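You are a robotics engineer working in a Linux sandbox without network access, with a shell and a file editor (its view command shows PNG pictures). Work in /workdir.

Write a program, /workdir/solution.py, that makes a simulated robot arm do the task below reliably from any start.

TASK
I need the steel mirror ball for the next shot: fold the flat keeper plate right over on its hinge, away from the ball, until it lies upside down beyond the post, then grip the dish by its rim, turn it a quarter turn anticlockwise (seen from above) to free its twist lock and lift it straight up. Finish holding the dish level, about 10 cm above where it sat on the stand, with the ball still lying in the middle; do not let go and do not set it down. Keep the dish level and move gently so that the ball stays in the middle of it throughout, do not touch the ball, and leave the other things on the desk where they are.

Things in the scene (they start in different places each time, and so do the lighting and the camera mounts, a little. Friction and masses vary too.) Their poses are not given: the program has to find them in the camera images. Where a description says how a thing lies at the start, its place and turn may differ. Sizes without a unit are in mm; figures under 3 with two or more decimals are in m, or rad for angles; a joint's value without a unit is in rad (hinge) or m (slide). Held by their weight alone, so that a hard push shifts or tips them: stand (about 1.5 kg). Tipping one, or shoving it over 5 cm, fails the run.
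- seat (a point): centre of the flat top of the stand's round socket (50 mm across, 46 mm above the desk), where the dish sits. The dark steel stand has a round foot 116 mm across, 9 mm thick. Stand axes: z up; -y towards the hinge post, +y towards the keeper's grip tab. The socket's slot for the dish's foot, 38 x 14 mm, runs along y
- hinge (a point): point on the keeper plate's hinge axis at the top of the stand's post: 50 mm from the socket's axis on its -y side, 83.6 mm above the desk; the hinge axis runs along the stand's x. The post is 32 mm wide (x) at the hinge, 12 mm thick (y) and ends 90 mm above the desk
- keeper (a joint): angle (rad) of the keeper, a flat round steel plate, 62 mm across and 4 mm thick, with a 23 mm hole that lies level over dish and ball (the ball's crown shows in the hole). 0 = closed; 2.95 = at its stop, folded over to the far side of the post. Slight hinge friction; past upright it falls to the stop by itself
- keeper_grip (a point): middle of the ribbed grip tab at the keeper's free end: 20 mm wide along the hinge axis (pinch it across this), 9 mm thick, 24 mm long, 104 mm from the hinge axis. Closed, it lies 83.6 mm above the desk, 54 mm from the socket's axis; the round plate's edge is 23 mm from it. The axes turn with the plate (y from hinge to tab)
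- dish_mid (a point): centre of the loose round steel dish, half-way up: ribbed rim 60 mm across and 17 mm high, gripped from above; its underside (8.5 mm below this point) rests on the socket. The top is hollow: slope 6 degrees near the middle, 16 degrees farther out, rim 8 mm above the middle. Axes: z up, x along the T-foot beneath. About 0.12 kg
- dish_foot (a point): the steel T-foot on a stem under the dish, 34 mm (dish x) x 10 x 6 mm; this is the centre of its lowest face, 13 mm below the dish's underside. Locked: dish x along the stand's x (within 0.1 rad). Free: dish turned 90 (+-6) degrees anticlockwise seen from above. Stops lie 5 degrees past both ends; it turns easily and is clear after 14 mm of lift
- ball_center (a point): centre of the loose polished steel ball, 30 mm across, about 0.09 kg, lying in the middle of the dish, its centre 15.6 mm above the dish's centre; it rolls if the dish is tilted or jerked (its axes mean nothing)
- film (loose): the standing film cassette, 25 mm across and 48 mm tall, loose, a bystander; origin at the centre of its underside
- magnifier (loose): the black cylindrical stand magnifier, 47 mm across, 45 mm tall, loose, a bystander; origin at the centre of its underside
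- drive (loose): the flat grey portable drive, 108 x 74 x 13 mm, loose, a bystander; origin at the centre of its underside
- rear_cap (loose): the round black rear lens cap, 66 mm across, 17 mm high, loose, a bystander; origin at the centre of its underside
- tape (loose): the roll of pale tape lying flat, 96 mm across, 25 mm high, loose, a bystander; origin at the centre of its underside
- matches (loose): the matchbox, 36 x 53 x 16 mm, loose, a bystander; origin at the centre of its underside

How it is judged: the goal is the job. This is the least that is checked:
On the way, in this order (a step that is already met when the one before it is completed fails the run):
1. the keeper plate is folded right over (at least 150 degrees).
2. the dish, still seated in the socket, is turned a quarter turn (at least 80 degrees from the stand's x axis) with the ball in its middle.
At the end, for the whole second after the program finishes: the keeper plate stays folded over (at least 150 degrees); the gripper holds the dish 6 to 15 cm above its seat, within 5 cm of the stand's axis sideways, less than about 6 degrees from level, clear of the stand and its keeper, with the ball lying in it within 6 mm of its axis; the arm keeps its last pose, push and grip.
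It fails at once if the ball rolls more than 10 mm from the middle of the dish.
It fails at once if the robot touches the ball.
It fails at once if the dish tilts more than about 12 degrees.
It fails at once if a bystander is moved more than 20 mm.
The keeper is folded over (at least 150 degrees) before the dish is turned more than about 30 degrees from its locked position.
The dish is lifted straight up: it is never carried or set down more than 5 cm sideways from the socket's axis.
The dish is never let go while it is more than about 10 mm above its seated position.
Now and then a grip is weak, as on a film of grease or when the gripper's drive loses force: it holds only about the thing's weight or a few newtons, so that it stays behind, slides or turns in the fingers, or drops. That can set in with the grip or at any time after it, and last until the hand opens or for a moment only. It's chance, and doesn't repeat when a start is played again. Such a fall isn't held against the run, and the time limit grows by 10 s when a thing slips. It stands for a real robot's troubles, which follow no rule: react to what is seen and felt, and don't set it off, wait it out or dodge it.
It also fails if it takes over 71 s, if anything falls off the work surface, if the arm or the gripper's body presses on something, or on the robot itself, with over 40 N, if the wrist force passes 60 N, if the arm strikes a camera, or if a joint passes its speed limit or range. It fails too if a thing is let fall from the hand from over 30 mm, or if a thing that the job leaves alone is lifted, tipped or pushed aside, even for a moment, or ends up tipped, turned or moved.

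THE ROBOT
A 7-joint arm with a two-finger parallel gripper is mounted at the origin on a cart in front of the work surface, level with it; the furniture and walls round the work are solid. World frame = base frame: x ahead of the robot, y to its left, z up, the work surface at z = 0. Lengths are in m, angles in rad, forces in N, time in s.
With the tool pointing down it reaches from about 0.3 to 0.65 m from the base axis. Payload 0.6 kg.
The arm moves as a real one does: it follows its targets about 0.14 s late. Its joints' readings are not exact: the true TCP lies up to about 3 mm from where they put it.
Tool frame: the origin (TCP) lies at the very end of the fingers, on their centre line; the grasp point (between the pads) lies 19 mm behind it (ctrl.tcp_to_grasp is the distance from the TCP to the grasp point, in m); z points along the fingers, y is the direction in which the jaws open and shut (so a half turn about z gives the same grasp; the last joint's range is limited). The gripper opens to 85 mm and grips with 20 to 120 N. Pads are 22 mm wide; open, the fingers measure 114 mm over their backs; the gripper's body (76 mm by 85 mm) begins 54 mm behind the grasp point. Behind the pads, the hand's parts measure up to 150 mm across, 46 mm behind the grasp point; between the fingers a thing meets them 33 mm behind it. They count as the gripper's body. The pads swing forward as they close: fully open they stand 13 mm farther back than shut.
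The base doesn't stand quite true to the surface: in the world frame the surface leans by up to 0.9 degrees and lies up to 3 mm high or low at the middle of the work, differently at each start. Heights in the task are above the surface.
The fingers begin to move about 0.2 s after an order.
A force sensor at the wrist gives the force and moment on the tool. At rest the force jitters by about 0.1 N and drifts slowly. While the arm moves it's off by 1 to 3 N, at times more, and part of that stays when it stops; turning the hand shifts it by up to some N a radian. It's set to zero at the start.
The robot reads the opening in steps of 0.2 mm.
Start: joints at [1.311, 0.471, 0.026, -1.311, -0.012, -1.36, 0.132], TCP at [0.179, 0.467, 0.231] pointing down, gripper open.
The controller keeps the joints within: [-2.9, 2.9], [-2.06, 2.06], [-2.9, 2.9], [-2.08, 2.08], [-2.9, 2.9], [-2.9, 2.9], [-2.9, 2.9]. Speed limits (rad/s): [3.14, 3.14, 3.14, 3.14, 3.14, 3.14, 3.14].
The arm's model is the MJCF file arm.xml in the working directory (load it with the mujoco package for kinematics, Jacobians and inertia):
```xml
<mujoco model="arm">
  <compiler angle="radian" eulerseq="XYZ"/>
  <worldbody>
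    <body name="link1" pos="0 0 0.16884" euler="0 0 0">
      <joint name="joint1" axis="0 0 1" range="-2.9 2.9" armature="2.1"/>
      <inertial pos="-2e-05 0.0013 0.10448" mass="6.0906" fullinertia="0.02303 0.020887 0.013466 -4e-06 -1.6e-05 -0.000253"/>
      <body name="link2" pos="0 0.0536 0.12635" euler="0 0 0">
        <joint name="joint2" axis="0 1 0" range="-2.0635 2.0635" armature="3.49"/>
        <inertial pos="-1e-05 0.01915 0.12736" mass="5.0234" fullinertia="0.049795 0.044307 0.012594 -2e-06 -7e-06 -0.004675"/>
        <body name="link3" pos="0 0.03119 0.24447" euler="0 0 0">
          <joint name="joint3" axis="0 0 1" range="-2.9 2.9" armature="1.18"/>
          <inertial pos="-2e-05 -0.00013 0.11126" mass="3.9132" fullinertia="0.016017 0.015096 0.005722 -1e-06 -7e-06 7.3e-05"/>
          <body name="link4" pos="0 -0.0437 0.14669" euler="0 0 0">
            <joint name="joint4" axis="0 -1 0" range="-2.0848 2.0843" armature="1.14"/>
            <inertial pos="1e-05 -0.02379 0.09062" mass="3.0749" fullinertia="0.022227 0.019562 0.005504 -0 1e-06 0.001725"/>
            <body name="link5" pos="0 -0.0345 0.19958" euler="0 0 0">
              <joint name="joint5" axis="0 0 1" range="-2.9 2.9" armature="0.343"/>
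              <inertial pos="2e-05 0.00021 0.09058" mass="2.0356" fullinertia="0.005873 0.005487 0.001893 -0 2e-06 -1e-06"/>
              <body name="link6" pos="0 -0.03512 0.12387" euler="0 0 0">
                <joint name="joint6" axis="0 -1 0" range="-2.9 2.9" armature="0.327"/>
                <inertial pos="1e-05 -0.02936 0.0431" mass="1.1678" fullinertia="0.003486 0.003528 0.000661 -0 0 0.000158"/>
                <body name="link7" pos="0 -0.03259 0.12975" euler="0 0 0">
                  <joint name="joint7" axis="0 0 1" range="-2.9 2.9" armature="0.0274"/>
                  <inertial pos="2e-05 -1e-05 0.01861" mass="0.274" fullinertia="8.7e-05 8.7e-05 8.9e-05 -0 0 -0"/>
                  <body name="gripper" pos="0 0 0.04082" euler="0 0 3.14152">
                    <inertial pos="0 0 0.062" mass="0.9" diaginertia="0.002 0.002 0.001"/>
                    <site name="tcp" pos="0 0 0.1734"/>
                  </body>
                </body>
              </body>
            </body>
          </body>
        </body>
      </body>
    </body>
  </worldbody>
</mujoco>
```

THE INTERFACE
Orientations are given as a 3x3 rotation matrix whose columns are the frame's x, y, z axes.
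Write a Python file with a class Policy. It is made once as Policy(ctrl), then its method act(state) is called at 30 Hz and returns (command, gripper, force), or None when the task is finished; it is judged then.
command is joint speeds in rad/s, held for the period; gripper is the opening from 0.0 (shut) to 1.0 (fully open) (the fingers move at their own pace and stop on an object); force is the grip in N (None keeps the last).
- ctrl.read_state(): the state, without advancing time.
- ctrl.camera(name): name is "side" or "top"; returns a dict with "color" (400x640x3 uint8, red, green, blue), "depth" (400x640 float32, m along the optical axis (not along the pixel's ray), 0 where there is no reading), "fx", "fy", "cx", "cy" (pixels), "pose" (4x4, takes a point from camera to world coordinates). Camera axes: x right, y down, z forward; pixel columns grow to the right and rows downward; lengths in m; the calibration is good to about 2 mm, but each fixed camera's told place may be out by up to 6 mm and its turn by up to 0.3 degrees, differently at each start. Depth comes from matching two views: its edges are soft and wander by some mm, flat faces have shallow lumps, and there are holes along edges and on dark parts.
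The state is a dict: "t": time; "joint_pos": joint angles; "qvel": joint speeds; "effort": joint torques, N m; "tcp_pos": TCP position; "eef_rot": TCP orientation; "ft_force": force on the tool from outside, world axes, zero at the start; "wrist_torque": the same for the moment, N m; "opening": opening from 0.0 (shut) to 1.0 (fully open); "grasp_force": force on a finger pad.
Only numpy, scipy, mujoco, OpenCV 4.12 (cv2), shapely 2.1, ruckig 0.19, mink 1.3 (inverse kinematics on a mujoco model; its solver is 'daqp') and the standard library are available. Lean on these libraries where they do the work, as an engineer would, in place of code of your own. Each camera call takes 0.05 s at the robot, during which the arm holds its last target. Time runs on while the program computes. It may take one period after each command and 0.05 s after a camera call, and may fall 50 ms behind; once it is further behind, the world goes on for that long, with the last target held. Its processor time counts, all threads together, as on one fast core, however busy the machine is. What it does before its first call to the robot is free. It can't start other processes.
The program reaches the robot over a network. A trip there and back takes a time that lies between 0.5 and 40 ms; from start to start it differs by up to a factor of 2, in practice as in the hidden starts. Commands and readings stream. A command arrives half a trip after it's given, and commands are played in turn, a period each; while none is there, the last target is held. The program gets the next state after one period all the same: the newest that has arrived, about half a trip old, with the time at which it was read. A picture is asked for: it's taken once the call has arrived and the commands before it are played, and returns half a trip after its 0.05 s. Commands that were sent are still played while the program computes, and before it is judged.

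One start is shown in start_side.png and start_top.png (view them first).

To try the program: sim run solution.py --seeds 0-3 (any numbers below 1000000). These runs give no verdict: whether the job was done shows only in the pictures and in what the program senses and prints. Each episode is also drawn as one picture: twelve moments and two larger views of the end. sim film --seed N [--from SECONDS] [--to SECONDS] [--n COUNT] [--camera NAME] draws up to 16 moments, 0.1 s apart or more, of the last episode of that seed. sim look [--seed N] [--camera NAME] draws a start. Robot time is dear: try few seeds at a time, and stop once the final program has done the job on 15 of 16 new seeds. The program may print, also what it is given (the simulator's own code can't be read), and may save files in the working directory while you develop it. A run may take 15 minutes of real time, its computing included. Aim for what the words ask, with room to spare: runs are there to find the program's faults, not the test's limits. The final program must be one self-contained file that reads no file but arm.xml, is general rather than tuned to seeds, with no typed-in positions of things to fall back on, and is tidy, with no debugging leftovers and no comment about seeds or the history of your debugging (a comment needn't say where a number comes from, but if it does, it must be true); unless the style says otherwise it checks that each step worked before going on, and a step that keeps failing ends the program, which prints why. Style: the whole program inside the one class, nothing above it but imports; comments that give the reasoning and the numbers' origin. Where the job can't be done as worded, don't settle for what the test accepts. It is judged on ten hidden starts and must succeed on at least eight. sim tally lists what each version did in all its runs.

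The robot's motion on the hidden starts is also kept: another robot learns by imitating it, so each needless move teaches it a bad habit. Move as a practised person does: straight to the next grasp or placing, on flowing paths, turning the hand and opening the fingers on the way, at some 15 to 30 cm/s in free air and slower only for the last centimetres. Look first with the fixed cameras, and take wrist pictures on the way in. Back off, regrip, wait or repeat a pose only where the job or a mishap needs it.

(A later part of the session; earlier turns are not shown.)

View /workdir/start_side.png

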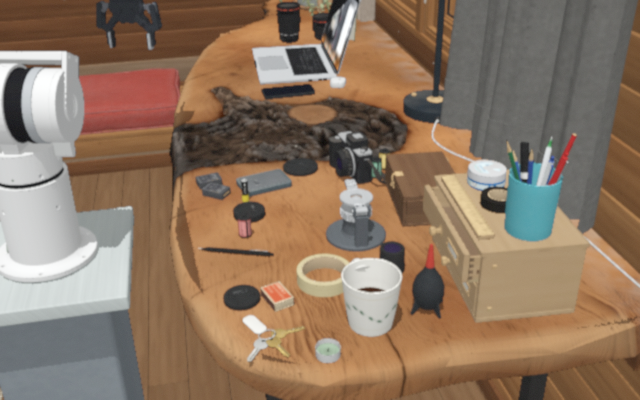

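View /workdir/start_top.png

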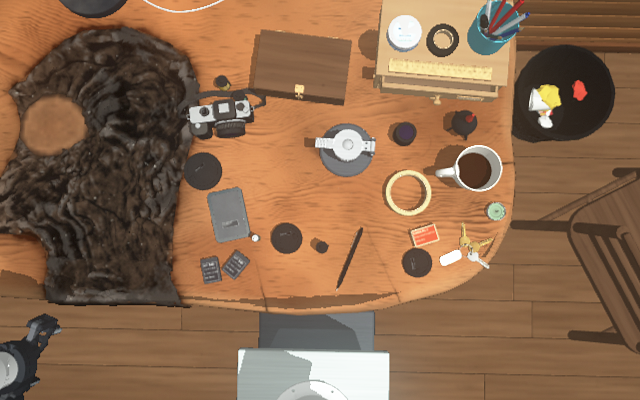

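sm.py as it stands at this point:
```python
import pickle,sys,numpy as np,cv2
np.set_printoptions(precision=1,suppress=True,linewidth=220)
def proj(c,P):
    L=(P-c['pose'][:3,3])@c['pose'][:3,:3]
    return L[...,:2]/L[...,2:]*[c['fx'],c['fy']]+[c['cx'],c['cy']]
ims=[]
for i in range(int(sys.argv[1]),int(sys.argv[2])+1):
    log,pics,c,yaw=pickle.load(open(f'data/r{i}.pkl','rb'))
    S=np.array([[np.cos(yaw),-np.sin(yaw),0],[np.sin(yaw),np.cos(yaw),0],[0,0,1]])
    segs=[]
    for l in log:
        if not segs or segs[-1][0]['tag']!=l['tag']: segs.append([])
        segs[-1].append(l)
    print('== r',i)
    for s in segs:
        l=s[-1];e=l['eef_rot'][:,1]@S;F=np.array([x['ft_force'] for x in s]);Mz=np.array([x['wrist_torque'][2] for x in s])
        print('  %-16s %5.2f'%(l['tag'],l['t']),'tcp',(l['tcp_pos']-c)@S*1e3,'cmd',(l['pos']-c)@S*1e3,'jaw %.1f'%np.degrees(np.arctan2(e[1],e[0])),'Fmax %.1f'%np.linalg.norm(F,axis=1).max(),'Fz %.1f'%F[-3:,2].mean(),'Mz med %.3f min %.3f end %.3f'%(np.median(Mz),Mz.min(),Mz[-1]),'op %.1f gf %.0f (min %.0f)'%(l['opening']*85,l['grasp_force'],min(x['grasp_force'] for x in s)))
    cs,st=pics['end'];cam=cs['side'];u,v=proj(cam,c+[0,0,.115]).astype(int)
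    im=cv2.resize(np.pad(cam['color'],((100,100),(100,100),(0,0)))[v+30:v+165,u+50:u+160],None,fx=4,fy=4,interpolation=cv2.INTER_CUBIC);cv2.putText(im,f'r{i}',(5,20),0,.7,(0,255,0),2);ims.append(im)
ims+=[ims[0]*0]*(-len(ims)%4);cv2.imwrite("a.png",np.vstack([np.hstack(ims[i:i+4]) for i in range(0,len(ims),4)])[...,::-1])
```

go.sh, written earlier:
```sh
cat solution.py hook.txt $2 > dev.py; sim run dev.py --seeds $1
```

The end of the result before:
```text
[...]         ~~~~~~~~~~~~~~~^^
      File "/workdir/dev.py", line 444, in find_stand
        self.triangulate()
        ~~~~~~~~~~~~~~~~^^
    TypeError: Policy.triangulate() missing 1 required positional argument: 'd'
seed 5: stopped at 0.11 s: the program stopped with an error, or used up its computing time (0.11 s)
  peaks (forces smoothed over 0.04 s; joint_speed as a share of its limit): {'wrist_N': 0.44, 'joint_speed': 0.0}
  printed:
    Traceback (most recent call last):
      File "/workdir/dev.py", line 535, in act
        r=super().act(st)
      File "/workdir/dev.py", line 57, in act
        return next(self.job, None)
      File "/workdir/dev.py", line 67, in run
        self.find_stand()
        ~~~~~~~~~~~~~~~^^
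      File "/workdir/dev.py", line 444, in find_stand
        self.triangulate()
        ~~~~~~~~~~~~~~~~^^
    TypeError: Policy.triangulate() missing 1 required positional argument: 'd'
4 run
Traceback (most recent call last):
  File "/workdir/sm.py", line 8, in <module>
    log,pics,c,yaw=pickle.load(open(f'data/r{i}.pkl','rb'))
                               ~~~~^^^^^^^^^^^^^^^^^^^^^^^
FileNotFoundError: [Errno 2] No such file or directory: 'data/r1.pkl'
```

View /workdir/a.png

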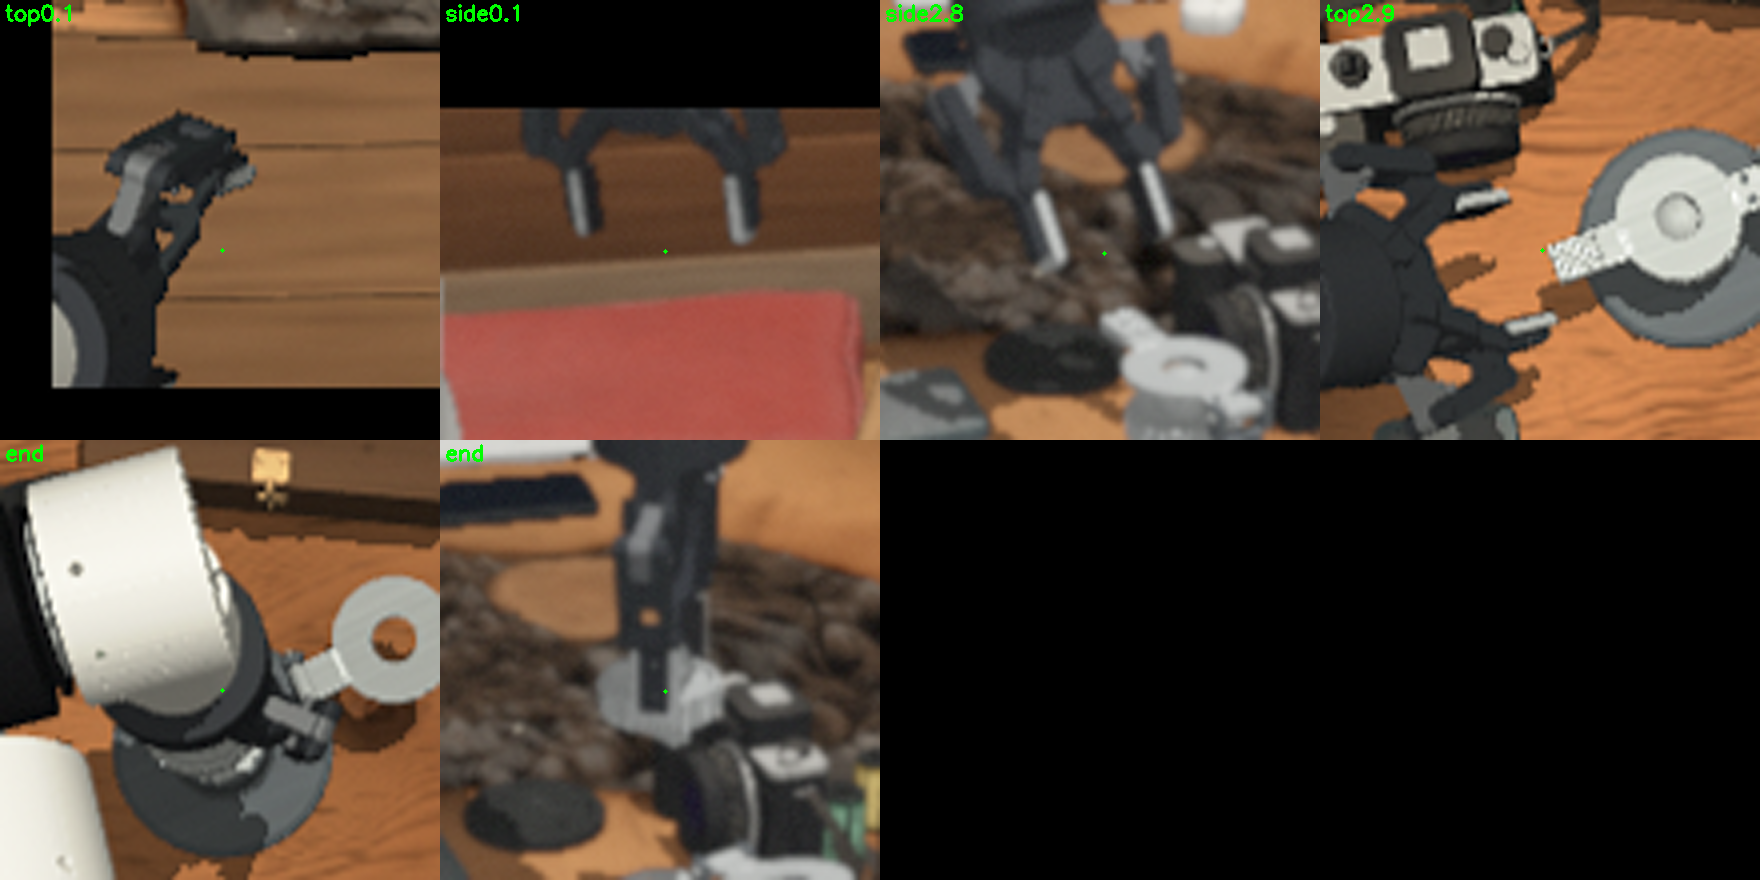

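```bash
cd /workdir; sed -i 's/def triangulate(s,d)/def triangulate(s)/; s/triangulate(d)/triangulate()/' hook.txt; sh go.sh 2-2 && python sm.py 1 1 && sh go.sh 3-4 && python sm.py 1 3 | tail -n +14
```

View /workdir/a.png

```text
seed 2: ran (17.67 s)
  peaks (forces smoothed over 0.04 s; joint_speed as a share of its limit): {'wrist_N': 14.43, 'joint_speed': 0.55}
  printed:
    Done at 16.2 s: keeper folded over, dish held 9.9 cm above its seat.
    data/r1.pkl yaw -18.8 m [-2.7 -1.6] 5.7; tri [488.9, -11.3, 1.1] 1.0; m [-0.6 -2.5] 5.5; m [-2.6 -2.4] 4.5; tri [486.3, -17.6, 1.4] 1.1; ball True
seed 2 drawn, picture: /workdir/pics/film_15_2.png
1 run
== r 1
  travel            2.77 tcp [  0.5  78.  110.1] cmd [  0.4  77.5 107.1] jaw 0.0 Fmax 3.4 Fz -1.0 Mz med -0.002 min -0.014 end 0.001 op 55.0 gf 0 (min 0)
  hold              2.88 tcp [  0.9  77.6 108.5] cmd [  0.4  77.5 107.1] jaw 0.1 Fmax 0.9 Fz -0.7 Mz med -0.007 min -0.013 end -0.007 op 55.0 gf 0 (min 0)
  travel            3.81 tcp [-0.1 47.6 76. ] cmd [-0.  47.7 74.6] jaw -0.1 Fmax 1.8 Fz -0.0 Mz med -0.004 min -0.018 end -0.010 op 36.0 gf 0 (min 0)
  close_o           4.38 tcp [-0.3 47.1 74.1] cmd [-0.1 47.7 74.6] jaw -0.0 Fmax 1.9 Fz 0.7 Mz med 0.001 min -0.088 end -0.088 op 19.8 gf 3 (min 0)
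  swing_k           7.21 tcp [  -0.3 -157.    95.3] cmd [  -0.2 -154.3   92.3] jaw -0.3 Fmax 7.4 Fz 3.1 Mz med 0.012 min -0.100 end 0.010 op 19.4 gf 19 (min 19)
  swing_k/hold      7.31 tcp [  -0.4 -156.5   93.5] cmd [  -0.2 -154.3   92.3] jaw -0.2 Fmax 6.8 Fz 3.4 Mz med 0.003 min -0.009 end -0.009 op 19.4 gf 19 (min 19)
  release           7.58 tcp [  -0.6 -154.1   91.8] cmd [  -0.2 -154.3   92.3] jaw -0.1 Fmax 5.4 Fz 2.0 Mz med -0.015 min -0.020 end 0.003 op 22.8 gf 0 (min 0)
  travel            9.51 tcp [-0.3 -0.2 45.3] cmd [ 0.  0. 43.] jaw -48.1 Fmax 3.8 Fz -0.6 Mz med -0.003 min -0.016 end -0.004 op 80.1 gf 0 (min 0)
  close_o          10.18 tcp [-0.8  1.  43.1] cmd [-1.   1.2 43. ] jaw -48.0 Fmax 7.5 Fz 5.3 Mz med -0.001 min -0.012 end 0.047 op 58.4 gf 22 (min 0)
  turn_to          13.07 tcp [ 2.7  1.8 43.8] cmd [ 3.2  2.8 44.4] jaw 50.5 Fmax 16.5 Fz -1.1 Mz med -0.020 min -0.079 end -0.079 op 56.9 gf 64 (min 42)
  turn_to/travel   13.61 tcp [ 2.2  1.8 43.8] cmd [ 3.2  2.8 44.4] jaw 47.3 Fmax 4.1 Fz 3.3 Mz med -0.097 min -0.151 end 0.012 op 56.9 gf 65 (min 64)
  lift_di          16.18 tcp [  2.9   2.1 143.6] cmd [  3.2   2.8 144.4] jaw 46.3 Fmax 3.8 Fz -1.6 Mz med 0.005 min -0.011 end 0.006 op 56.9 gf 64 (min 64)
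seed 3: ran (20.63 s)
  peaks (forces smoothed over 0.04 s; joint_speed as a share of its limit): {'wrist_N': 10.75, 'joint_speed': 0.68}
  printed:
    The grip on the dish was weak at 11.6 s.
    Done at 19.2 s: keeper folded over, dish held 9.9 cm above its seat.
    data/r3.pkl yaw 3.7 m [2.4 2.4] 5.4; tri [526.9, -78.9, -1.1] 0.8; m [1.  2.1] 5.7; m [0.7 0.2] 5.9; tri [526.5, -76.3, -0.5] 0.2; ball None
seed 4: ran (17.8 s)
  peaks (forces smoothed over 0.04 s; joint_speed as a share of its limit): {'wrist_N': 9.0, 'joint_speed': 0.52}
  printed:
    Done at 16.3 s: keeper folded over, dish held 9.9 cm above its seat.
    data/r2.pkl yaw 19.5 m [2.4 0.9] 5.5; tri [553.8, -87.4, -0.1] 0.7; m [-1.9  0.4] 5.6; m [-2.3  3.5] 6.0; tri [558.3, -91.4, 2.4] 0.9; ball None
seed 3 drawn, picture: /workdir/pics/film_17_3.png
seed 4 drawn, picture: /workdir/pics/film_17_4.png
2 run
== r 2
  travel            3.01 tcp [ -3.   75.4 108.7] cmd [ -2.9  75.9 104.9] jaw -0.1 Fmax 4.1 Fz -0.4 Mz med 0.009 min -0.007 end 0.009 op 55.0 gf 0 (min 0)
  hold              3.11 tcp [ -2.7  75.1 106.6] cmd [ -2.9  75.9 104.9] jaw -0.0 Fmax 0.9 Fz -0.1 Mz med 0.006 min 0.003 end 0.006 op 55.0 gf 0 (min 0)
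  travel            4.06 tcp [-1.5 48.3 75.4] cmd [-0.  47.7 74.6] jaw -0.1 Fmax 2.7 Fz -0.6 Mz med 0.020 min -0.002 end 0.022 op 36.0 gf 0 (min 0)
  close_o           4.62 tcp [ 0.2 47.7 74.1] cmd [ 0.2 47.7 74.6] jaw 0.1 Fmax 3.2 Fz -0.2 Mz med 0.017 min 0.002 end 0.247 op 19.8 gf 2 (min 0)
  swing_k           7.46 tcp [  -1.8 -154.9   96.4] cmd [   0.6 -154.9   96.7] jaw -0.1 Fmax 9.5 Fz 3.1 Mz med 0.084 min -0.048 end 0.085 op 19.4 gf 23 (min 21)
  swing_k/hold      7.56 tcp [  -1.2 -154.8   95.7] cmd [   0.6 -154.9   96.7] jaw -0.1 Fmax 4.8 Fz 2.9 Mz med 0.114 min 0.089 end 0.128 op 19.4 gf 23 (min 23)
  release           7.83 tcp [   0.1 -154.1   95.6] cmd [   0.6 -154.9   96.7] jaw -0.1 Fmax 4.4 Fz 1.3 Mz med 0.168 min 0.000 end 0.000 op 21.7 gf 0 (min 0)
  travel            9.72 tcp [ 0.1 -0.2 46.9] cmd [ 0.  0. 43.] jaw -48.1 Fmax 3.2 Fz 0.0 Mz med 0.005 min -0.009 end 0.005 op 80.1 gf 0 (min 0)
  close_o          10.39 tcp [-0.7 -0.  42.7] cmd [-0.1  0.1 43. ] jaw -48.0 Fmax 5.0 Fz 2.1 Mz med 0.006 min -0.002 end 0.028 op 58.4 gf 25 (min 0)
  turn_to          13.19 tcp [-1.3  0.3 44. ] cmd [-0.4  0.4 44.4] jaw 49.1 Fmax 10.3 Fz -3.0 Mz med -0.008 min -0.062 end -0.062 op 57.1 gf 64 (min 47)
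  turn_to/travel   13.72 tcp [-1.3  0.1 44. ] cmd [-0.4  0.4 44.4] jaw 46.1 Fmax 3.7 Fz -2.4 Mz med -0.085 min -0.115 end -0.003 op 57.1 gf 64 (min 64)
  lift_di          16.29 tcp [ -1.1   0.2 143.4] cmd [ -0.4   0.4 144.4] jaw 44.9 Fmax 5.0 Fz -2.9 Mz med -0.006 min -0.018 end -0.004 op 57.1 gf 64 (min 64)
== r 3
  travel            2.98 tcp [  2.2  68.8 114.8] cmd [  0.2  68.  106.8] jaw -0.0 Fmax 3.9 Fz -1.9 Mz med 0.004 min -0.014 end 0.009 op 55.0 gf 0 (min 0)
  hold              3.08 tcp [  2.6  68.6 113.2] cmd [  0.2  68.  106.8] jaw 0.0 Fmax 1.3 Fz -0.9 Mz med 0.006 min 0.004 end 0.011 op 55.0 gf 0 (min 0)
  travel            4.01 tcp [-1.  47.6 75.6] cmd [-0.  47.7 74.6] jaw -0.1 Fmax 1.3 Fz -0.5 Mz med 0.006 min -0.001 end -0.001 op 36.0 gf 0 (min 0)
  close_o           4.58 tcp [ 0.1 47.2 74.3] cmd [-0.  47.7 74.6] jaw 0.0 Fmax 1.1 Fz -0.5 Mz med 0.008 min -0.000 end 0.175 op 19.8 gf 4 (min 0)
  swing_k           7.41 tcp [  -1.6 -154.    95.7] cmd [  -0.1 -154.2   95.3] jaw -0.1 Fmax 7.4 Fz 1.7 Mz med 0.006 min -0.062 end 0.006 op 19.4 gf 20 (min 20)
  swing_k/hold      7.51 tcp [  -1.4 -154.1   94.8] cmd [  -0.1 -154.2   95.3] jaw -0.0 Fmax 3.6 Fz 1.4 Mz med 0.009 min -0.001 end 0.015 op 19.4 gf 20 (min 20)
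  release           7.78 tcp [  -0.7 -153.5   94.5] cmd [  -0.1 -154.2   95.3] jaw -0.0 Fmax 3.4 Fz 1.0 Mz med 0.038 min -0.007 end -0.007 op 23.0 gf 0 (min 0)
  travel            9.68 tcp [ 0.  -0.9 46.3] cmd [ 0.  0. 43.] jaw -48.1 Fmax 3.6 Fz -0.6 Mz med -0.000 min -0.014 end 0.005 op 80.1 gf 0 (min 0)
  close_o          10.34 tcp [-1.   0.  42.8] cmd [-0.5  0.5 43. ] jaw -48.0 Fmax 6.2 Fz 3.0 Mz med 0.003 min -0.010 end 0.022 op 58.4 gf 24 (min 0)
  turn_to          11.61 tcp [-0.3  0.1 43.5] cmd [-0.6  0.6 45.3] jaw 6.3 Fmax 11.6 Fz -1.2 Mz med -0.010 min -0.036 end -0.017 op 56.9 gf 64 (min 45)
  release          11.88 tcp [-0.9  0.1 43.5] cmd [-0.6  0.6 45.3] jaw 15.6 Fmax 3.8 Fz -0.8 Mz med -0.016 min -0.024 end 0.009 op 62.4 gf 0 (min 0)
  travel           13.14 tcp [-1.  -0.2 43.4] cmd [ 0.  0. 43.] jaw -47.6 Fmax 2.0 Fz -0.3 Mz med 0.000 min -0.012 end -0.012 op 80.1 gf 0 (min 0)
  close_o          13.81 tcp [-1.  -0.2 42.7] cmd [-0.3  0.3 43. ] jaw -48.0 Fmax 5.5 Fz 3.0 Mz med -0.000 min -0.012 end 0.006 op 58.4 gf 24 (min 0)
  turn_to          16.01 tcp [-0.4  0.  43.9] cmd [-0.8  0.5 43.6] jaw -13.7 Fmax 11.0 Fz -2.4 Mz med -0.003 min -0.072 end -0.072 op 56.9 gf 64 (min 45)
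  turn_to/travel   16.57 tcp [-1.2 -0.1 43.3] cmd [-0.8  0.5 43.6] jaw -16.8 Fmax 3.0 Fz 0.0 Mz med -0.063 min -0.102 end 0.001 op 56.9 gf 64 (min 64)
  lift_di          19.14 tcp [ -1.4  -0.1 142.8] cmd [ -0.8   0.5 143.6] jaw -17.7 Fmax 4.2 Fz -2.7 Mz med -0.000 min -0.027 end -0.001 op 56.9 gf 64 (min 64)
```

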